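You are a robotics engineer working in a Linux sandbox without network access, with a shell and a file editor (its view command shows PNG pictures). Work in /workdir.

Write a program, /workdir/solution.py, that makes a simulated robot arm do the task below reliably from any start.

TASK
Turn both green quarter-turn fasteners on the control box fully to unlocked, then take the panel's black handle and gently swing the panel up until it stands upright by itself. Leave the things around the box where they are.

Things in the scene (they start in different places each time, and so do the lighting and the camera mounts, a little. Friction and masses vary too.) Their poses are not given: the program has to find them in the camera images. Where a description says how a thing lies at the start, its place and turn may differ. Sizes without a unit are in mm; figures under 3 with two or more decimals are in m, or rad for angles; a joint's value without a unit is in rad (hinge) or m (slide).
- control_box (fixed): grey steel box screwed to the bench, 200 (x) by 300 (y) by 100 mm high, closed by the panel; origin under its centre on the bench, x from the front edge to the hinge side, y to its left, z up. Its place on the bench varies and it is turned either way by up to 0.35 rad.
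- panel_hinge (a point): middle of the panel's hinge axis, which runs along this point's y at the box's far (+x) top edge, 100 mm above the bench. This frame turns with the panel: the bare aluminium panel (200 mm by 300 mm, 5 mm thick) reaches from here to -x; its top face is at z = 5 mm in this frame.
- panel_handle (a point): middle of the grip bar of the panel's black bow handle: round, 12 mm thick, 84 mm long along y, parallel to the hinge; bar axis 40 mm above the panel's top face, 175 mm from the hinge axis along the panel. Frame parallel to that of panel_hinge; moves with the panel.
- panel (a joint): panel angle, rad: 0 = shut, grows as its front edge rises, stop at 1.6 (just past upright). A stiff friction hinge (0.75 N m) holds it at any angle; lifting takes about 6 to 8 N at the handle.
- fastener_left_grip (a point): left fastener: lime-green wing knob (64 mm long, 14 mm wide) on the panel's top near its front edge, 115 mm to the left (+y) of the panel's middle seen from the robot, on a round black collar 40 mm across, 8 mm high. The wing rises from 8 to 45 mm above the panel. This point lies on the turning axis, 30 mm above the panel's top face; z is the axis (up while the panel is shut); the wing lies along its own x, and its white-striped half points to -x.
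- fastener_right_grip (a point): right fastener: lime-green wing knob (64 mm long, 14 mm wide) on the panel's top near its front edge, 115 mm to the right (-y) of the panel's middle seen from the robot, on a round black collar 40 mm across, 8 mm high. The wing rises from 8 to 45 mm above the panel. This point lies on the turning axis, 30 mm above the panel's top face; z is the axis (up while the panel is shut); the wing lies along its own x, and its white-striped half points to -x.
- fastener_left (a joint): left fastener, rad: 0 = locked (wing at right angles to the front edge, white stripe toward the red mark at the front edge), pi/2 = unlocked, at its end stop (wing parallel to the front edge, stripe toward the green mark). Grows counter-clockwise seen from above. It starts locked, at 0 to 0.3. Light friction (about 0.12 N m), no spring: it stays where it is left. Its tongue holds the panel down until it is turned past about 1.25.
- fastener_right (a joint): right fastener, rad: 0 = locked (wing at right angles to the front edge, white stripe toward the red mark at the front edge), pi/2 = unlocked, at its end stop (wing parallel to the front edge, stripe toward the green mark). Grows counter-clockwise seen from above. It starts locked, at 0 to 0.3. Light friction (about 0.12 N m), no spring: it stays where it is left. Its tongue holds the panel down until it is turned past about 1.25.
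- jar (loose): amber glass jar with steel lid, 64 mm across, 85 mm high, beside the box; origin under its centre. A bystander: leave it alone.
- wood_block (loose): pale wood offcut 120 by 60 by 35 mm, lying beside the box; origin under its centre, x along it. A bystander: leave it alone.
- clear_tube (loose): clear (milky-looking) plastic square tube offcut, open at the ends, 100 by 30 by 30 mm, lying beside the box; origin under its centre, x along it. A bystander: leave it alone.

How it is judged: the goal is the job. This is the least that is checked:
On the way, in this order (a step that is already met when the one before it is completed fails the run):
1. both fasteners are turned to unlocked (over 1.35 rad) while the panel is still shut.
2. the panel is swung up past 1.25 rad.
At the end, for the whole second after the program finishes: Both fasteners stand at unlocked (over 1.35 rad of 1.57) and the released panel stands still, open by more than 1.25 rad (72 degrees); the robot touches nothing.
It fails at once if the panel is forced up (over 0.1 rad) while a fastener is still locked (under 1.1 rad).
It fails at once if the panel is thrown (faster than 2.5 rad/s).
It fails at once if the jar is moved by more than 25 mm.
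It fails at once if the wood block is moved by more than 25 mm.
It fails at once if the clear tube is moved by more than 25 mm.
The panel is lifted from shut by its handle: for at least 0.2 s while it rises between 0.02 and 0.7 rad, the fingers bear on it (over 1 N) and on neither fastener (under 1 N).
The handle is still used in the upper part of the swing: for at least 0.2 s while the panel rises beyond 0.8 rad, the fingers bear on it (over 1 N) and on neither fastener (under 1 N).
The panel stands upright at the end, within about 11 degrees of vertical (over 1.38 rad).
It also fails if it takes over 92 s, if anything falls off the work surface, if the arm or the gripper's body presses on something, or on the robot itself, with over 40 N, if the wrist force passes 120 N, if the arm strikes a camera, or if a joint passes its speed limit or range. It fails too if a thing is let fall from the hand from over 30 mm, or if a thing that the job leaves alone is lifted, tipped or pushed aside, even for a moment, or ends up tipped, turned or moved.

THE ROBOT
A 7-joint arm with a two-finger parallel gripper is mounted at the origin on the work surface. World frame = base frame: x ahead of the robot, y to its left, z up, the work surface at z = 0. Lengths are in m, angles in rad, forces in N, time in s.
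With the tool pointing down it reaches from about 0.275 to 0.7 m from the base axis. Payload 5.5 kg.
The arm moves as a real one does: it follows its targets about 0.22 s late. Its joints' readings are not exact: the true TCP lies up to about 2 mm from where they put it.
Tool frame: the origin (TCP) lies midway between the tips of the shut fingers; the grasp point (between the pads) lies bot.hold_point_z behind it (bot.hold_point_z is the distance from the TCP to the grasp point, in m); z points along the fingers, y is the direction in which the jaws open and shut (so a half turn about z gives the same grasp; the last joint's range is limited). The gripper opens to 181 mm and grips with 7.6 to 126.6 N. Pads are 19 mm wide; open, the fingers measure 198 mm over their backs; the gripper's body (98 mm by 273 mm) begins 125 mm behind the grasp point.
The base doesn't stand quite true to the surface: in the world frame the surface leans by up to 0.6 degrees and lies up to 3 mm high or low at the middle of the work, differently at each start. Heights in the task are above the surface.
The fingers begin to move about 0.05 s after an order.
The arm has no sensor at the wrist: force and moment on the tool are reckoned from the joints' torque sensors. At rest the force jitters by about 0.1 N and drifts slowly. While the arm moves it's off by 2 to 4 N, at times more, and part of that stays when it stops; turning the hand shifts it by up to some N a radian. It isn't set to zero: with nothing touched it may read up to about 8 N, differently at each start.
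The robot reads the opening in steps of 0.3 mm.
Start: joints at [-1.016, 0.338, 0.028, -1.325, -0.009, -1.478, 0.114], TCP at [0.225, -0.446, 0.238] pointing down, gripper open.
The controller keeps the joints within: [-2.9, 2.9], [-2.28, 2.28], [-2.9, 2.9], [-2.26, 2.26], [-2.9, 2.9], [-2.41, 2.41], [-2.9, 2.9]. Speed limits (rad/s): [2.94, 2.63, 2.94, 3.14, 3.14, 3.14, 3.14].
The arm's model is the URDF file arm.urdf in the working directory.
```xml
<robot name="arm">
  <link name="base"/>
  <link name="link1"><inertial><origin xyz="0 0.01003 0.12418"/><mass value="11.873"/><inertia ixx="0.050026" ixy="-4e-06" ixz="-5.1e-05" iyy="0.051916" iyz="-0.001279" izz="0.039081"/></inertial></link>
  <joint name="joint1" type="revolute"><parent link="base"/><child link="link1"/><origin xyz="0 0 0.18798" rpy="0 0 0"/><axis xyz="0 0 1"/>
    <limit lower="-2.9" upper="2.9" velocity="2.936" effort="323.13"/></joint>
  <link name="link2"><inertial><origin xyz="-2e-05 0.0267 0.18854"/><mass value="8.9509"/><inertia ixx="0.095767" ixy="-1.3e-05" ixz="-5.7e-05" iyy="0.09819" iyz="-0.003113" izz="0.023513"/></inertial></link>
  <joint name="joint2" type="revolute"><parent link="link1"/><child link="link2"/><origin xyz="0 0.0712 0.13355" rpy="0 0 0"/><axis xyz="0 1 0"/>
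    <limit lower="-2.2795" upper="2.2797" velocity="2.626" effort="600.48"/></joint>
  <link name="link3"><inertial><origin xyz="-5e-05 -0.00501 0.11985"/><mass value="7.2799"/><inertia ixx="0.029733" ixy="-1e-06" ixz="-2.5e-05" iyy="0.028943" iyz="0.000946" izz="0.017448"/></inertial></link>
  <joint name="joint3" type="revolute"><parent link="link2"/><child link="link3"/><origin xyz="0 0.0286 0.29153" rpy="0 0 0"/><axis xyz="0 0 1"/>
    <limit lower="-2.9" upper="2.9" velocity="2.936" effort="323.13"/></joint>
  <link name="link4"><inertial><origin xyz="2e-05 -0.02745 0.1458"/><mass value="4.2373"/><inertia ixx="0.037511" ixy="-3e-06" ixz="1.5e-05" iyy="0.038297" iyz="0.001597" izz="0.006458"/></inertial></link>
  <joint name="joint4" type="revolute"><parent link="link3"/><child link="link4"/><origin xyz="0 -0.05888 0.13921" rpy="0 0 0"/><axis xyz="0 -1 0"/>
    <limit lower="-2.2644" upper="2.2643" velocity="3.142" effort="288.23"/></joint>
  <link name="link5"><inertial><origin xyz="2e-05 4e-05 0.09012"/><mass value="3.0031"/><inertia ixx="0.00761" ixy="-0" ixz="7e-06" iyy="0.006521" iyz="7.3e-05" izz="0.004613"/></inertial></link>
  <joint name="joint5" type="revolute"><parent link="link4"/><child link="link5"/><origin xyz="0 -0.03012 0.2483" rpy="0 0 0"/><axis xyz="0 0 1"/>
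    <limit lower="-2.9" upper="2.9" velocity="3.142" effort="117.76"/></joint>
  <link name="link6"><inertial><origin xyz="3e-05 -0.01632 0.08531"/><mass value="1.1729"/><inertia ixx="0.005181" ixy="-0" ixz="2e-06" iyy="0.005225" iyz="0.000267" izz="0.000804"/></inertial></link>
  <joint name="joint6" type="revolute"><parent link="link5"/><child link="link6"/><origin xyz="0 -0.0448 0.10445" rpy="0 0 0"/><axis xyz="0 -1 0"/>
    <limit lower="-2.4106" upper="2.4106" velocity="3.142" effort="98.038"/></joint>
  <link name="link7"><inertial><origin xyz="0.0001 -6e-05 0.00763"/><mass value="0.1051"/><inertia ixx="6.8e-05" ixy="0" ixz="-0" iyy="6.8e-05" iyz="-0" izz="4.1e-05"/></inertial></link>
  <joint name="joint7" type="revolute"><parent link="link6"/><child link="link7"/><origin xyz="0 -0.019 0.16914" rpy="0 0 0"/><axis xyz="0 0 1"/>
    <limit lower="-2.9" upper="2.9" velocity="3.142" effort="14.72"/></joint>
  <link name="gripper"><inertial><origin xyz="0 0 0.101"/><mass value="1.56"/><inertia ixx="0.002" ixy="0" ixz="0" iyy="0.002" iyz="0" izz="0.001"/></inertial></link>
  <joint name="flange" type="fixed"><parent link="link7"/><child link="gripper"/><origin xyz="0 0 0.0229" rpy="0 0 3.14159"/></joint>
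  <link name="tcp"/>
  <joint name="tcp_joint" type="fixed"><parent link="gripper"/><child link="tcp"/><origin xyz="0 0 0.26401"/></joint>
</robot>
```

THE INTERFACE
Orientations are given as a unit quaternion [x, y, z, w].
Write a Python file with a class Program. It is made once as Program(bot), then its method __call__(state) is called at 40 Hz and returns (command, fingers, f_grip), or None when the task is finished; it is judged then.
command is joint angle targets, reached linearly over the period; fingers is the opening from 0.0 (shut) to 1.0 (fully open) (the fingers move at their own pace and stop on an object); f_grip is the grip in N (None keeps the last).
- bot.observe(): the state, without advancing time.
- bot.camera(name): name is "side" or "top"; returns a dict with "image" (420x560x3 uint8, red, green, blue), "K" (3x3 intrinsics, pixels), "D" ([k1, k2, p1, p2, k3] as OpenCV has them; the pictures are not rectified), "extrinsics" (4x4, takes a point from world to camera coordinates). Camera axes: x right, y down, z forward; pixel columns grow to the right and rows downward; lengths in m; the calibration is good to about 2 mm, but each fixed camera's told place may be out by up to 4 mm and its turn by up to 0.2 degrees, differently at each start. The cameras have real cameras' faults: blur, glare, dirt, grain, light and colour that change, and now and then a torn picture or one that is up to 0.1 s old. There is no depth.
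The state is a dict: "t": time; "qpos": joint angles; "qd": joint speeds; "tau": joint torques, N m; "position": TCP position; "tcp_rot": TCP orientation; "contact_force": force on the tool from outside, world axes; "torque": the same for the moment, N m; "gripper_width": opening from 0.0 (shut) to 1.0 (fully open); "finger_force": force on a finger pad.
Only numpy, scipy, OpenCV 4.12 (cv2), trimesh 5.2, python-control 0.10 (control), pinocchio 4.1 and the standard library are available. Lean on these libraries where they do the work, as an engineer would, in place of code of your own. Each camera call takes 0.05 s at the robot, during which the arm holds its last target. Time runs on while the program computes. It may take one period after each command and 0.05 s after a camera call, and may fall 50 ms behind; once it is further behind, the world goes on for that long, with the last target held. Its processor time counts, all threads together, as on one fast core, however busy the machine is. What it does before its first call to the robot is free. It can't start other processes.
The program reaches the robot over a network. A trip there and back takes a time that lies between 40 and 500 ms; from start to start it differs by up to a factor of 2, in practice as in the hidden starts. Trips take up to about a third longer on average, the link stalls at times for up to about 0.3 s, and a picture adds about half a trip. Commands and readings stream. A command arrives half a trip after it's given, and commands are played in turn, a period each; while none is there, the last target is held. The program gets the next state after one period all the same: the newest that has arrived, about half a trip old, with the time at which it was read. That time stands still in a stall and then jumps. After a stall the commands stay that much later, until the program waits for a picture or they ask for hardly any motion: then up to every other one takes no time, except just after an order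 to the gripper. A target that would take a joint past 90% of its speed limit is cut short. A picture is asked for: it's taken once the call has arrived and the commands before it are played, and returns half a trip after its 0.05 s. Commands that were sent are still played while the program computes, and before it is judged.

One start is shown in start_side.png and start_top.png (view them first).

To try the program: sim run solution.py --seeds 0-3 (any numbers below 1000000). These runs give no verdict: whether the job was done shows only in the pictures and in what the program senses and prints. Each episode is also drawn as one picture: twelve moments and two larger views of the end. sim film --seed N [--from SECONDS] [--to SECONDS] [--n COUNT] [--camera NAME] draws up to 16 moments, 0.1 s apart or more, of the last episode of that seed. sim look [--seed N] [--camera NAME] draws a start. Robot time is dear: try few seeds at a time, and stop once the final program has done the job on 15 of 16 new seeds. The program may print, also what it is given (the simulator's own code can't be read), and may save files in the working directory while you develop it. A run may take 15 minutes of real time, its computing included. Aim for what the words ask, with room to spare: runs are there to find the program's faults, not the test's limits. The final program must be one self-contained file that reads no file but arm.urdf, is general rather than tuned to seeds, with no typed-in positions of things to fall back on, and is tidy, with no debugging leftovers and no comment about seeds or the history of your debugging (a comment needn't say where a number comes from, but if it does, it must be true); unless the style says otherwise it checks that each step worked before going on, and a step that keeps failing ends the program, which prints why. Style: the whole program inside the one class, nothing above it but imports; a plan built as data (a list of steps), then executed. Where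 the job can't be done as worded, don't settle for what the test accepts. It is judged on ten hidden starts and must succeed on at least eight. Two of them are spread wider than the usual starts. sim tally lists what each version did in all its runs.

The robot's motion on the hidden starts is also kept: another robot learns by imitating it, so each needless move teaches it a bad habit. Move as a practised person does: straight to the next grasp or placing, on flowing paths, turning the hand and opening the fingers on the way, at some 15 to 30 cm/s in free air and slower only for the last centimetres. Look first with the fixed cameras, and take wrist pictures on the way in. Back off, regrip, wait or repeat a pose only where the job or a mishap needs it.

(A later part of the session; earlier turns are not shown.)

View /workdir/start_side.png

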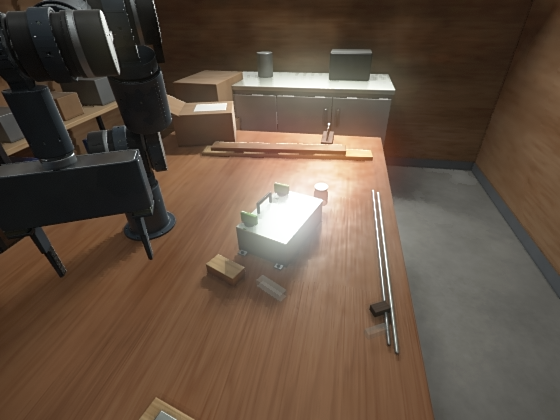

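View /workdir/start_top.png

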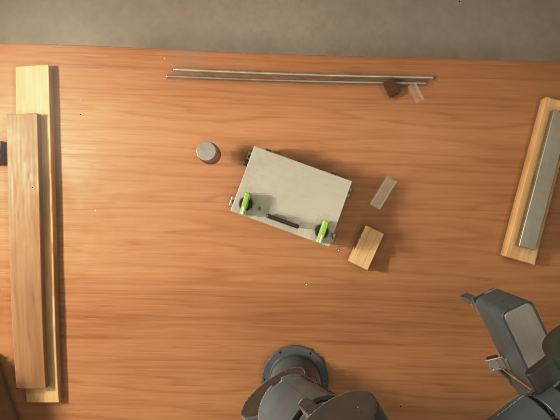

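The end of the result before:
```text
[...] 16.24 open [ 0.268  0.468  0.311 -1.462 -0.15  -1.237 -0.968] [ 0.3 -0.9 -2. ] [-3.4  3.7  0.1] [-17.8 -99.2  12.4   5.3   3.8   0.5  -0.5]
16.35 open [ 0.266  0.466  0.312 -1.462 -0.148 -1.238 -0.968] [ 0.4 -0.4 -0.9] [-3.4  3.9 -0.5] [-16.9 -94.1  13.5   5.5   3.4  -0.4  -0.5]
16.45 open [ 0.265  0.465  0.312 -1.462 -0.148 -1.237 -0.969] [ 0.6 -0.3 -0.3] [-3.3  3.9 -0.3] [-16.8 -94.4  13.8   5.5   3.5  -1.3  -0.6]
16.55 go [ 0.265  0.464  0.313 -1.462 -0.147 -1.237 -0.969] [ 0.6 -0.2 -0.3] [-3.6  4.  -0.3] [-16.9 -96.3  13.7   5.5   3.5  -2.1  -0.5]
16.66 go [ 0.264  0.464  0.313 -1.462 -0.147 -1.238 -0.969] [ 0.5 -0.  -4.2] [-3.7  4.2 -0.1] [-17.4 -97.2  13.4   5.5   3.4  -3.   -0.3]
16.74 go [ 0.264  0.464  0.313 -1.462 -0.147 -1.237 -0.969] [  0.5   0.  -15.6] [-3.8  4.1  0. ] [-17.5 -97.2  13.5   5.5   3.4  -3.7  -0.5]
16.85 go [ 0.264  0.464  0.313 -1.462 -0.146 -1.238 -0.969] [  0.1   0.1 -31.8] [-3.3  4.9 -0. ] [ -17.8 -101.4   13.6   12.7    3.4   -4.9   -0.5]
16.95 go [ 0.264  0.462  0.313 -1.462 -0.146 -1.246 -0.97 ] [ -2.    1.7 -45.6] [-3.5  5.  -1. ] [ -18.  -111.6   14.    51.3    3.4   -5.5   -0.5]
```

```bash
cd /workdir; cat > solution.py <<'E'
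import cv2
import numpy as np
import pinocchio as pin
from scipy.ndimage import map_coordinates
from scipy.optimize import least_squares
from scipy.spatial.transform import Rotation


class Program:
    """Unlocks the control box's two fasteners and swings its panel upright.

    The box is [x, y, z, yaw] of the middle of its hinge. A hand pose is [x, y, z, yaw, lean]
    of the TCP: yaw is the heading of the pads' faces, and lean tips the fingers from straight
    down toward the tool's y. Steps and motions are generators of robot commands; one that
    goes wrong raises RuntimeError.
    """

    # The box, in the hinge's frame with the panel shut (m, rad).
    HINGE_HEIGHT = 0.100
    PANEL_DEPTH, PANEL_HALF_WIDTH, PANEL_TOP = 0.200, 0.150, 0.005
    BAR = np.array([-0.175, 0.0, 0.045])
    BAR_THICKNESS, BAR_HALF_LENGTH = 0.012, 0.042
    KNOB_X, KNOB_GRIP_Z = -0.165, 0.035
    KNOB_Y = {"left": 0.115, "right": -0.115}
    COLLAR_RADIUS = 0.020
    WING_HALF_LENGTH, WING_THICKNESS, WING_TOP = 0.032, 0.014, 0.050
    LOCKED_MAX, UNLOCKED, UPRIGHT = 0.3, np.pi / 2, np.pi / 2

    # The robot.
    PERIOD = 0.025
    FULL_GAP = 0.181
    SHOULDER = np.array([0.0, 0.0, 0.3215])
    WRIST_TO_TCP = 0.456
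    EASY_REACH = 0.74                        # shoulder to wrist, with the elbow still bent
    MOVING_JOINTS = [0, 1, 3, 4, 5, 6]       # the elbow's swivel is held: a wing turn is one joint

    # How the job is done.
    SPEED, TURN_RATE, SWING_RATE = 0.28, 1.6, 0.6
    RAMP = 0.5                               # s to get up to speed
    HOP = 0.055                              # straight way into and out of a grasp
    WING_GAP, BAR_GAP, RELEASE_GAP = 0.044, 0.032, 0.026
    WING_GRIP, BAR_GRIP = 20.0, 16.0
    OVERTURN = 0.04                          # taken up by the pads at a wing's end stop
    BAR_DEPTH = 0.018                        # from the finger tips
    MAX_LEAN = 0.38                          # more brings a finger against the upright panel
    FORCE_LIMIT = 55.0
    TRIES = 3

    def __init__(self, bot):
        self.bot = bot
        self.model = pin.buildModelFromUrdf("arm.urdf")
        self.data = self.model.createData()
        self.tcp = self.model.getFrameId("tcp")
        self.templates = {yaw: self.front_template(yaw) for yaw in np.arange(-0.9, 0.91, 0.06)}

        self.state = bot.observe()
        self.q = np.array(self.state["qpos"])
        self.pose = np.r_[self.state["position"], self.hand_yaw(), 0.0]
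        self.home = self.pose.copy()
        self.rest_force = np.array(self.state["contact_force"])
        self.gap, self.grip = self.FULL_GAP, self.WING_GRIP
        self.engaged = False                 # the fingers are down around a wing or the bar

        self.box = None
        self.wing = {}
        self.wing_max = dict.fromkeys(self.KNOB_Y, self.LOCKED_MAX)
        self.panel = 0.0

        # Each step: its name, what to do, and what to do before it is tried again.
        plan = [
            ("find the box", self.look, self.pause),
            ("unlock the right fastener", lambda: self.unlock("right"), self.look_again),
            ("unlock the left fastener", lambda: self.unlock("left"), self.look_again),
            ("swing the panel up", self.swing_up, self.back_off),
            ("let go of the handle", self.withdraw, self.pause),
        ]
        self.commands = self.execute(plan)

    def __call__(self, state):
        self.state = state
        return next(self.commands, None)

    def execute(self, plan):
        for name, step, recover in plan:
            for attempt in range(self.TRIES):
                try:
                    if attempt:
                        yield from recover()
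                    yield from step()
                    break
                except RuntimeError as fault:
                    print(f"Could not {name}: {fault}.")
            else:
                print(f"Stopping: {self.TRIES} tries to {name} failed.")
                yield from self.back_off()
                return
        print("Both fasteners are unlocked and the panel stands open.")

    # ---------------------------------------------------------------- steps

    def look(self):
        """Finds the box and the wings' angles with the fixed cameras."""
        top, side = self.picture("top"), self.picture("side")
        rough, match = self.search_box(top)
        box, support = self.fit_outline(top, rough)
        if match < 0.45 or support < 0.55:
            raise RuntimeError(f"no clear view of it (match {match:.2f}, outline {support:.2f})")
        self.wing = {name: self.wing_angle(top, box, name) for name in self.KNOB_Y}

        # The two cameras' mounting errors partly cancel. The side one judges its depth, y, poorly.
        other, support = self.fit_outline(side, box)
        if support > 0.45 and np.all(np.abs(other - box) < [0.012, 0.015, np.inf, 0.03]):
            box[:2] += (other - box)[:2] * [0.45, 0.25]
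        self.box = box
        yield self.command(self.pose)

    def unlock(self, name):
        """Takes a wing from above and turns it against its end stop."""
        grip_point = self.to_world(self.box, [self.KNOB_X, self.KNOB_Y[name], self.KNOB_GRIP_Z])
        grasp = np.r_[grip_point - [0, 0, self.bot.hold_point_z], self.box[3] + self.wing[name], 0]
        self.wing_max[name] = self.UNLOCKED
        yield from self.reach(grasp, self.WING_GAP)
        yield from self.close_on(self.WING_THICKNESS, self.WING_GRIP)

        stop = self.box[3] + self.UNLOCKED
        turn = np.array([0, 0, 0, stop + self.OVERTURN - grasp[3], 0])
        yield from self.follow([(turn, 0.0, turn[3] / self.TURN_RATE + self.RAMP)])
        yield from self.wait_for(lambda: self.hand_yaw() > stop, "the hand did not finish the turn")
        if not self.holds(self.WING_THICKNESS):
            raise RuntimeError("the wing did not turn with the hand")

        # The arm gives way to the knob's axis, which tells better than the cameras where it is.
        self.box[:2] += (self.state["position"] - grasp[:3])[:2]
        yield from self.open_to(self.WING_GAP)

    def swing_up(self):
        """Pinches the handle's bar and leads it round the hinge, letting it turn in the pads."""
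        lean, start = self.lean_to_reach(), self.panel
        yield from self.reach(self.bar_pose(start, lean), self.BAR_GAP)
        yield from self.close_on(self.BAR_THICKNESS, self.BAR_GRIP)

        def track_panel():
            if not self.holds(self.BAR_THICKNESS):
                raise RuntimeError(f"the handle slipped at {self.panel:.2f} rad")
            self.panel = self.panel_angle(lean)
            return self.panel

        ramp = 1.5 * self.RAMP
        duration = abs(self.UPRIGHT - start) / self.SWING_RATE + ramp
        for t in self.ticks(duration):
            track_panel()
            self.check_force()
            angle = start + (self.UPRIGHT - start) * self.ease(t, duration, ramp)
            yield self.command(self.bar_pose(angle, lean))
        yield from self.wait_for(lambda: track_panel() > self.UPRIGHT - 0.05,
                                 "the panel stopped short of upright")

    def withdraw(self):
        yield from self.back_off()
        yield from self.wait_for(
            lambda: np.linalg.norm(self.state["position"] - self.pose[:3]) < 0.01
            and self.state["finger_force"] < 1.0, "the hand did not come free")

    def look_again(self):
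        """Takes the arm out of the top camera's view of the box, and looks."""
        yield from self.back_off()
        yield from self.follow([(self.home - self.pose, 0.0, self.time_for(self.home - self.pose))])
        yield from self.look()

    def back_off(self):
        if self.engaged:
            yield from self.open_to(max(self.gap, self.RELEASE_GAP))
            self.engaged = False
            yield from self.follow([(self.way_out(self.pose), 0.0, 0.7)], guarded=False)

    def pause(self, seconds=0.3):
        for _ in self.ticks(seconds):
            yield self.command(self.pose)

    # ---------------------------------------------------------------- the handle's path

    def bar_depth(self, angle):
        """The bar rolls toward the finger tips as it turns in the pads."""
        return self.BAR_DEPTH - 0.004 * angle

    def bar_pose(self, angle, lean):
        pose = np.r_[self.to_world(self.box, self.BAR, angle), self.box[3] + np.pi / 2, lean]
        pose[:3] += self.bar_depth(angle) * self.hand_axes(pose)[:, 2]
        return pose

    def panel_angle(self, lean):
        """The panel's angle, from where the hand that holds the bar is."""
        fingers = self.hand_axes(self.bar_pose(self.panel, lean))[:, 2]
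        bar = self.state["position"] - self.bar_depth(self.panel) * fingers
        x, _, z = (bar - self.box[:3]) @ self.box_axes(self.box[3])
        return max(np.arctan2(z, -x) - np.arctan2(self.BAR[2], -self.BAR[0]), 0.0)

    def lean_to_reach(self):
        """The least lean of the hand with which the arm can leave the upright panel's handle."""
        for lean in np.arange(0.0, self.MAX_LEAN, 0.02):
            pose = self.bar_pose(self.UPRIGHT, lean)
            wrist = pose[:3] - (self.HOP + self.WRIST_TO_TCP) * self.hand_axes(pose)[:, 2]
            if np.linalg.norm(wrist - self.SHOULDER) < self.EASY_REACH:
                return lean
        return self.MAX_LEAN

    # ---------------------------------------------------------------- motions

    def reach(self, grasp, gap):
        """One flowing arc: out of the last grasp, across, and along the fingers into the next."""
        out = self.way_out(self.pose) * self.engaged
        into = -self.way_out(grasp)
        across = grasp - self.pose - out - into
        start, duration = 0.2 * self.engaged, self.time_for(across)
        self.gap, self.engaged = gap, True
        yield from self.follow([(out, 0.0, 0.65), (across, start, duration),
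                                (into, start + duration - 0.5, 0.85)])

    def follow(self, legs, guarded=True):
        """Moves by the sum of legs (change of pose, start time, duration), which may overlap."""
        origin = self.pose
        for t in self.ticks(max(start + duration for _, start, duration in legs)):
            if guarded:
                self.check_force()
            yield self.command(origin + sum(change * self.ease(t - start, duration, self.RAMP)
                                            for change, start, duration in legs))

    def close_on(self, thickness, grip):
        """Shuts the fingers softly, while the arm is still settling, and checks the grasp."""
        self.grip = grip
        for self.gap in np.linspace(self.gap, 0.0, 20):
            yield self.command(self.pose)
        yield from self.wait_for(lambda: self.holds(thickness), "the fingers did not get hold of it")

    def open_to(self, gap):
        self.gap = gap
        yield from self.pause(0.15)

    def wait_for(self, condition, fault, patience=2.5):
        for _ in self.ticks(patience):
            if condition():
                return
            self.check_force()
            yield self.command(self.pose)
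        raise RuntimeError(fault)

    def way_out(self, pose):
        return np.r_[-self.HOP * self.hand_axes(pose)[:, 2], 0.0, 0.0]

    def time_for(self, change):
        return self.RAMP + max(np.linalg.norm(change[:3]) / self.SPEED,
                               abs(change[3]) / self.TURN_RATE, self.RAMP)

    def ticks(self, duration):
        return self.PERIOD * np.arange(1, np.ceil(duration / self.PERIOD) + 1)

    @staticmethod
    def ease(t, duration, ramp):
        """The share of a move done at time t: steady speed between two cosine ramps."""
        ramp = min(ramp, duration / 2)

        def covered(s):
            s = max(s, 0.0)
            return s / 2 - ramp / (2 * np.pi) * np.sin(np.pi * s / ramp) if s < ramp else s - ramp / 2

        t = min(t, duration)
        return (covered(t) - covered(t - duration + ramp)) / (duration - ramp)

    # ---------------------------------------------------------------- the robot

    def command(self, pose):
        """The command that puts the hand at a pose close to the last one."""
        q, axes = self.q.copy(), self.hand_axes(pose)
        for _ in range(3):
            jacobian = pin.computeFrameJacobian(self.model, self.data, q, self.tcp,
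                                                pin.LOCAL_WORLD_ALIGNED)[:, self.MOVING_JOINTS]
            hand = pin.updateFramePlacement(self.model, self.data, self.tcp)
            error = np.r_[pose[:3] - hand.translation, pin.log3(axes @ hand.rotation.T)]
            q[self.MOVING_JOINTS] += np.linalg.solve(jacobian.T @ jacobian + 1e-5 * np.eye(6),
                                                     jacobian.T @ error)
        if np.any(np.abs(q) > self.model.upperPositionLimit - 0.02) or np.linalg.norm(error) > 0.002:
            raise RuntimeError("it is out of the arm's reach")
        self.q, self.pose = q, pose
        return q, self.gap / self.FULL_GAP, self.grip

    @staticmethod
    def hand_axes(pose):
        return Rotation.from_euler("ZX", [pose[3], np.pi - pose[4]]).as_matrix()

    def hand_yaw(self):
        x, y, _ = Rotation.from_quat(self.state["tcp_rot"]).as_matrix()[:, 0]
        return np.arctan2(y, x)

    def holds(self, thickness):
        gap = self.state["gripper_width"] * self.FULL_GAP
        return abs(gap - thickness) < 0.002 and self.state["finger_force"] > 0.3 * self.grip

    def check_force(self):
        force = np.linalg.norm(self.state["contact_force"] - self.rest_force)
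        if force > self.FORCE_LIMIT:
            raise RuntimeError(f"the hand met {force:.0f} N")

    # ---------------------------------------------------------------- vision

    def picture(self, camera):
        view = self.bot.camera(camera)
        return {**view, "image": cv2.GaussianBlur(view["image"].astype(np.float32), (0, 0), 0.7)}

    @staticmethod
    def box_axes(yaw, panel_angle=0.0):
        return Rotation.from_euler("ZY", [yaw, panel_angle]).as_matrix()

    def to_world(self, box, points, panel_angle=0.0):
        return np.asarray(points) @ self.box_axes(box[3], panel_angle).T + box[:3]

    @staticmethod
    def project(view, points):
        pose = view["extrinsics"]
        local = points.reshape(-1, 3) @ pose[:3, :3].T + pose[:3, 3]
        pixels, _ = cv2.projectPoints(local, np.zeros(3), np.zeros(3), view["K"], view["D"])
        return pixels.reshape(*points.shape[:-1], 2)

    @staticmethod
    def colours(view, pixels):
        """Red, green and blue at the pixels, along the first axis."""
        at = [pixels[..., 1], pixels[..., 0]]
        return np.stack([map_coordinates(view["image"][..., c], at, order=1, mode="nearest")
                         for c in range(3)])

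    def blue_and_green(self, view, points):
        """Two cues: wings, collars and handle lack the panel's blue, and the wings stand out green."""
        red, green, blue = self.colours(view, self.project(view, points))
        return blue, 2 * green - red - blue

    CELL = 0.004                             # grid of the search for the box
    TEMPLATE_HALF = 38                       # cells

    def front_template(self, yaw):
        """The two cues and a mask for the panel's front strip, centred between the knobs."""
        span = self.CELL * np.arange(-self.TEMPLATE_HALF, self.TEMPLATE_HALF + 1)
        cells = np.stack(np.meshgrid(span, span, indexing="ij"), -1)
        x, y = np.moveaxis(cells @ self.box_axes(yaw)[:2, :2], -1, 0)
        knob_y = y - np.sign(y) * self.KNOB_Y["left"]
        wing = ((np.abs(x) < self.WING_HALF_LENGTH)
                & (np.abs(knob_y - x * self.LOCKED_MAX / 2) < 0.65 * self.WING_THICKNESS))
        collar = np.hypot(x, knob_y) < self.COLLAR_RADIUS
        bar = ((np.abs(x + self.KNOB_X - self.BAR[0]) < self.BAR_THICKNESS / 2)
               & (np.abs(y) < self.BAR_HALF_LENGTH + self.CELL))
        strip = (x > -0.03) & (x < 0.06) & (np.abs(y) < self.PANEL_HALF_WIDTH - 2 * self.CELL)
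        cues = [cv2.GaussianBlur(cue.astype(np.float32), (0, 0), 0.8)
                for cue in (~(wing | collar | bar), wing)]
        return cues, strip.astype(np.float32)

    def search_box(self, view):
        """A rough box and its match (up to 1), by correlation over all the bench within reach."""
        xs, ys = np.arange(0.15, 0.85, self.CELL), np.arange(-0.5, 0.5, self.CELL)
        height = self.HINGE_HEIGHT + self.KNOB_GRIP_Z
        grid = np.stack(np.meshgrid(xs, ys, [height], indexing="ij"), -1)[:, :, 0]
        maps = self.blue_and_green(view, grid)
        found = []
        for yaw, (cues, mask) in self.templates.items():
            match = sum(np.nan_to_num(cv2.matchTemplate(seen, cue, cv2.TM_CCOEFF_NORMED, mask=mask),
                                      posinf=0, neginf=0) for seen, cue in zip(maps, cues)) / 2
            i, j = np.add(np.unravel_index(match.argmax(), match.shape), self.TEMPLATE_HALF)
            hinge = [xs[i], ys[j], self.HINGE_HEIGHT] - self.KNOB_X * self.box_axes(yaw)[:, 0]
            found.append((np.r_[hinge, yaw], match.max()))
        return max(found, key=lambda candidate: candidate[1])

    def fit_outline(self, view, box):
        """Fits the shut panel's outline to the picture's edges: the box and the share that fits."""
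        depth, half, top = self.PANEL_DEPTH, self.PANEL_HALF_WIDTH, self.PANEL_TOP
        corners = np.array([[0, -half, top], [0, half, top], [-depth, half, top], [-depth, -half, top]])
        edges = np.roll(corners, -1, axis=0) - corners
        shares = np.linspace(0.05, 0.95, 40)[:, None, None]

        def outline(place, shift=0.0):
            points = (corners + (shares + shift) * edges).reshape(-1, 3)
            return self.project(view, self.to_world(np.insert(place, 2, box[2]), points))

        place = box[[0, 1, 3]]
        for reach, loss in ((5.0, "soft_l1"), (2.5, "soft_l1"), (1.5, "cauchy")):
            pixels = outline(place)
            along = outline(place, 0.01) - pixels
            normals = along[:, ::-1] * [1, -1] / np.linalg.norm(along, axis=1, keepdims=True)
            offsets = np.arange(-reach, reach + 0.1, 0.125)
            across = pixels[:, None] + offsets[:, None] * normals[:, None]
            half_pixel = 0.5 * normals[:, None]
            contrast = np.linalg.norm(self.colours(view, across + half_pixel)
                                      - self.colours(view, across - half_pixel), axis=0)
            edge = pixels + offsets[contrast.argmax(axis=1), None] * normals
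            fit = least_squares(lambda p: np.sum((outline(p) - edge) * normals, axis=1), place,
                                loss=loss, f_scale=0.4, x_scale=[0.002, 0.002, 0.02], ftol=1e-4)
            place = fit.x
        return np.insert(place, 2, box[2]), np.mean(np.abs(fit.fun) < 0.6)

    def wing_angle(self, view, box, name):
        """The angle at which the wing's strip is greenest compared with the strips beside it."""
        angles = np.arange(0.0, self.wing_max[name] + 0.01, 0.02)
        cos, sin = np.cos(angles)[:, None], np.sin(angles)[:, None]
        along = np.r_[np.linspace(-0.029, -0.010, 8), np.linspace(0.010, 0.029, 8)]

        def greenness(aside):
            x = self.KNOB_X + along * cos - aside * sin
            y = self.KNOB_Y[name] + along * sin + aside * cos
            points = np.stack([x, y, np.full_like(x, self.WING_TOP - 0.008)], -1)
            return self.blue_and_green(view, self.to_world(box, points))[1].mean(axis=1)

        score = greenness(0.004) + greenness(-0.004) - greenness(0.012) - greenness(-0.012)
        return angles[score.argmax()]
E
cat > off.py <<'E'
# offline: ideal robot, saved pictures; checks vision and finger clearances
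import pickle,glob,numpy as np,time,cv2,pinocchio as pin
from scipy.spatial.transform import Rotation as Ro
from solution import Program
cv2.setNumThreads(1);np.set_printoptions(precision=3,suppress=True,linewidth=200)
fs=sorted(glob.glob('data/*.pk'),key=lambda f:int(f.split('_')[1][:-3]))
class Bot:
    hold_point_z=.0115
    def __init__(s,d):s.d=d
    def observe(s):return s.d['st']
    def camera(s,n):return s.d[n+'0']
def boxd(P,c,R,h): return np.linalg.norm(np.maximum(np.abs((P-c)@R)-h,0),axis=1).min()
def go(d,box=None):
    p=Program(Bot(d));st=dict(d['st']);t=time.time();p(st);t=time.time()-t
    if box is not None:p.box=np.array(box)
    Q=[];clr=1;n=0;V=[];ang=dict(p.wing);lean=p.lean_to_reach()
    while (o:=p(st)) is not None:
        R=p.hand_axes(p.pose);w=.012 if p.grip==p.BAR_GRIP else .014;Q.append(o[0]);V.append(p.pose[:3])
        st.update(position=p.pose[:3],tcp_rot=Ro.from_matrix(R).as_quat(),gripper_width=max(p.gap,w)/.181,finger_force=20*(p.gap<w))
        if p.gap<.014 and p.grip==20:
            k=min(p.KNOB_Y,key=lambda k:np.linalg.norm(p.to_world(p.box,[p.KNOB_X,p.KNOB_Y[k],.03])-p.pose[:3]));ang[k]=p.pose[3]-p.box[3]
        if p.gap in(p.WING_GAP,p.BAR_GAP,p.RELEASE_GAP):
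            F=np.array([[x,s*(p.gap/2+y),-z] for x in(-.0095,0,.0095) for s in(-1,1) for y in(0,.0085) for z in np.arange(0,.1,.005)])@R.T+p.pose[:3]
            B=p.box_axes(p.box[3],p.panel);W=lambda v:p.to_world(p.box,v,p.panel)
            c=[boxd(F,W([p.KNOB_X,y,.0315]),B@p.box_axes(ang[k]),[.032,.007,.0185]) for k,y in p.KNOB_Y.items()]+[boxd(F,W(p.BAR),B,[.005,.048,.005]),boxd(F,W([-.1,0,.0025]),B,[.1,.15,.0025])]
            clr=np.minimum(clr,c)
    Q=np.array(Q);print(p.box,np.array(list(p.wing.values())),f'{t:.2f}s lean {lean:.2f} T {len(Q)/40:.1f}',clr*1e3,'qd',(abs(np.diff(Q,axis=0))*40/p.model.velocityLimit).max().round(2),'j4',Q[:,3].min().round(2),Q[:,3].max().round(2),'j7',abs(Q[:,6]).max().round(2),'v',np.linalg.norm(np.diff(V,axis=0),axis=1).max()*40//.01)
if __name__=='__main__':
  for f in fs: d=pickle.load(open(f,'rb'));go(d)
  for b in([.76,0,.1,0],[.72,.25,.1,.75],[.72,-.25,.1,-.75],[.72,.25,.1,-.2],[.53,0,.1,.5],[.53,-.25,.1,.2],[.53,.2,.1,-.3]):go(d,b)
E
python off.py | grep -v Both
```

```text
[ 0.691 -0.076  0.1   -0.379] [0.28 0.16] 0.44s lean 0.30 T 14.6 [ 8.745 14.704  6.746  9.326] qd 0.67 j4 -1.91 -0.75 j7 1.36 v 28.0
[ 0.677  0.083  0.1   -0.047] [0.02 0.14] 0.41s lean 0.28 T 15.2 [ 8.753 14.74   6.813 10.034] qd 0.65 j4 -1.94 -0.77 j7 1.5 v 28.0
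[ 0.606 -0.043  0.1    0.022] [0.3 0.2] 0.41s lean 0.14 T 14.3 [ 8.814 14.792  7.351 14.621] qd 0.71 j4 -1.94 -0.73 j7 1.86 v 28.0
[ 0.63  -0.024  0.1   -0.204] [0.08 0.2 ] 0.39s lean 0.18 T 14.8 [ 8.797 14.752  7.191 13.379] qd 0.67 j4 -1.94 -0.73 j7 1.51 v 28.0
[ 0.674  0.094  0.1   -0.221] [0.26 0.28] 0.38s lean 0.28 T 14.9 [ 8.753 14.733  6.813 10.034] qd 0.66 j4 -1.89 -0.76 j7 1.24 v 28.0
[0.683 0.04  0.1   0.05 ] [0.12 0.14] 0.39s lean 0.28 T 15.0 [ 8.753 14.813  6.813 10.034] qd 0.66 j4 -1.93 -0.75 j7 1.71 v 28.0
[ 0.68  -0.179  0.1   -0.481] [0.02 0.06] 0.39s lean 0.32 T 14.7 [ 8.736 14.685  6.682  8.608] qd 0.64 j4 -1.93 -0.77 j7 1.42 v 28.0
[0.651 0.221 0.1   0.085] [0.3  0.26] 0.39s lean 0.28 T 15.2 [ 8.753 14.812  6.813 10.034] qd 0.67 j4 -1.91 -0.73 j7 1.4 v 28.0
[0.618 0.131 0.1   0.261] [0.06 0.18] 0.39s lean 0.18 T 15.1 [ 8.797 14.844  7.191 13.379] qd 0.67 j4 -1.93 -0.72 j7 1.8 v 28.0
[0.669 0.024 0.1   0.068] [0.08 0.18] 0.39s lean 0.24 T 14.9 [ 8.77  14.865  6.955 11.411] qd 0.66 j4 -1.91 -0.7 j7 1.76 v 28.0
[ 0.608 -0.019  0.1   -0.252] [0.04 0.22] 0.38s lean 0.14 T 14.8 [ 8.814 14.721  7.351 14.621] qd 0.67 j4 -1.93 -0.73 j7 1.44 v 28.0
[ 0.624 -0.066  0.1   -0.326] [0.24 0.14] 0.37s lean 0.18 T 14.6 [ 8.797 14.677  7.191 13.379] qd 0.69 j4 -1.93 -0.75 j7 1.43 v 28.0
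[ 0.672  0.201  0.1   -0.165] [0.12 0.28] 0.38s lean 0.32 T 15.5 [ 8.736 14.704  6.682  8.608] qd 0.63 j4 -1.84 -0.74 j7 1.1 v 28.0
[0.609 0.207 0.1   0.357] [0.14 0.04] 0.36s lean 0.20 T 15.3 [ 8.788 14.79   7.109 12.74 ] qd 0.68 j4 -1.93 -0.72 j7 1.77 v 28.0
[0.76 0.   0.1  0.  ] [0.14 0.04] 0.38s lean 0.38 T 15.1 [ 8.71  14.822  6.508  6.374] qd 0.64 j4 -1.86 -0.65 j7 1.7 v 28.0
[0.72 0.25 0.1  0.75] [0.14 0.04] 0.38s lean 0.38 T 15.8 [ 8.71  14.876  6.508  6.374] qd 0.64 j4 -1.65 -0.49 j7 2.33 v 28.0
[ 0.72 -0.25  0.1  -0.75] [0.14 0.04] 0.38s lean 0.38 T 14.7 [ 8.71  14.689  6.508  6.374] qd 0.67 j4 -1.77 -0.55 j7 1.16 v 28.0
[ 0.72  0.25  0.1  -0.2 ] [0.14 0.04] 0.39s lean 0.38 T 15.8 [ 8.71  14.684  6.508  6.374] qd 0.72 j4 -1.68 -0.47 j7 1.0 v 28.0
[ 0.53 -0.    0.1   0.5 ] [0.14 0.04] 0.41s lean 0.00 T 14.6 [ 8.875 14.876  8.    18.5  ] qd 0.71 j4 -2.04 -0.78 j7 2.38 v 28.0
[ 0.53 -0.25  0.1   0.2 ] [0.14 0.04] 0.41s lean 0.10 T 14.2 [ 8.831 14.876  7.526 15.805] qd 0.66 j4 -1.91 -0.72 j7 2.5 v 25.0
[ 0.53  0.2   0.1  -0.3 ] [0.14 0.04] 0.38s lean 0.06 T 15.5 [ 8.849 14.638  7.71  16.93 ] qd 0.63 j4 -1.96 -0.75 j7 0.99 v 28.0
```

```bash
cd /workdir; python - <<'E'
s=open('solution.py').read()
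s=s.replace("    WING_GAP, BAR_GAP, RELEASE_GAP = 0.044, 0.032, 0.026\n","    WIDE_GAP, NARROW_GAP = 0.044, 0.026      # the narrow one keeps a finger off the raised panel\n")
s=s.replace("self.WING_GAP","self.WIDE_GAP").replace("self.RELEASE_GAP","self.NARROW_GAP")
s=s.replace("        yield from self.reach(self.bar_pose(start, lean), self.BAR_GAP)\n","        gap = self.WIDE_GAP if start < self.UPRIGHT / 2 else self.NARROW_GAP\n        yield from self.reach(self.bar_pose(start, lean), gap)\n")
open('solution.py','w').write(s)
E
sed -i 's/p.WING_GAP,p.BAR_GAP,p.RELEASE_GAP/p.WIDE_GAP,p.NARROW_GAP/' off.py
rm logs/*; cat solution.py wrap.py > dev.py; sim run dev.py --seeds 0-1; python plot.py logs/*
```

View /workdir/pics/p.png

```text
seed 0: ran (18.6 s, 0.38 s of it while the program computed)
  peaks (forces smoothed over 0.04 s; joint_speed as a share of its limit): {'wrist_N': 36.56, 'joint_speed': 0.64}
  printed:
    Both fasteners are unlocked and the panel stands open.
    logs/1799218691.47_6358.pk
seed 1: ran (18.95 s, 0.37 s of it while the program computed)
  peaks (forces smoothed over 0.04 s; joint_speed as a share of its limit): {'wrist_N': 33.56, 'joint_speed': 0.63}
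  printed:
    Both fasteners are unlocked and the panel stands open.
    logs/1799218691.25_6359.pk
seed 0 drawn, picture: /workdir/pics/film_18_0.png
seed 1 drawn, picture: /workdir/pics/film_18_1.png
2 run
```

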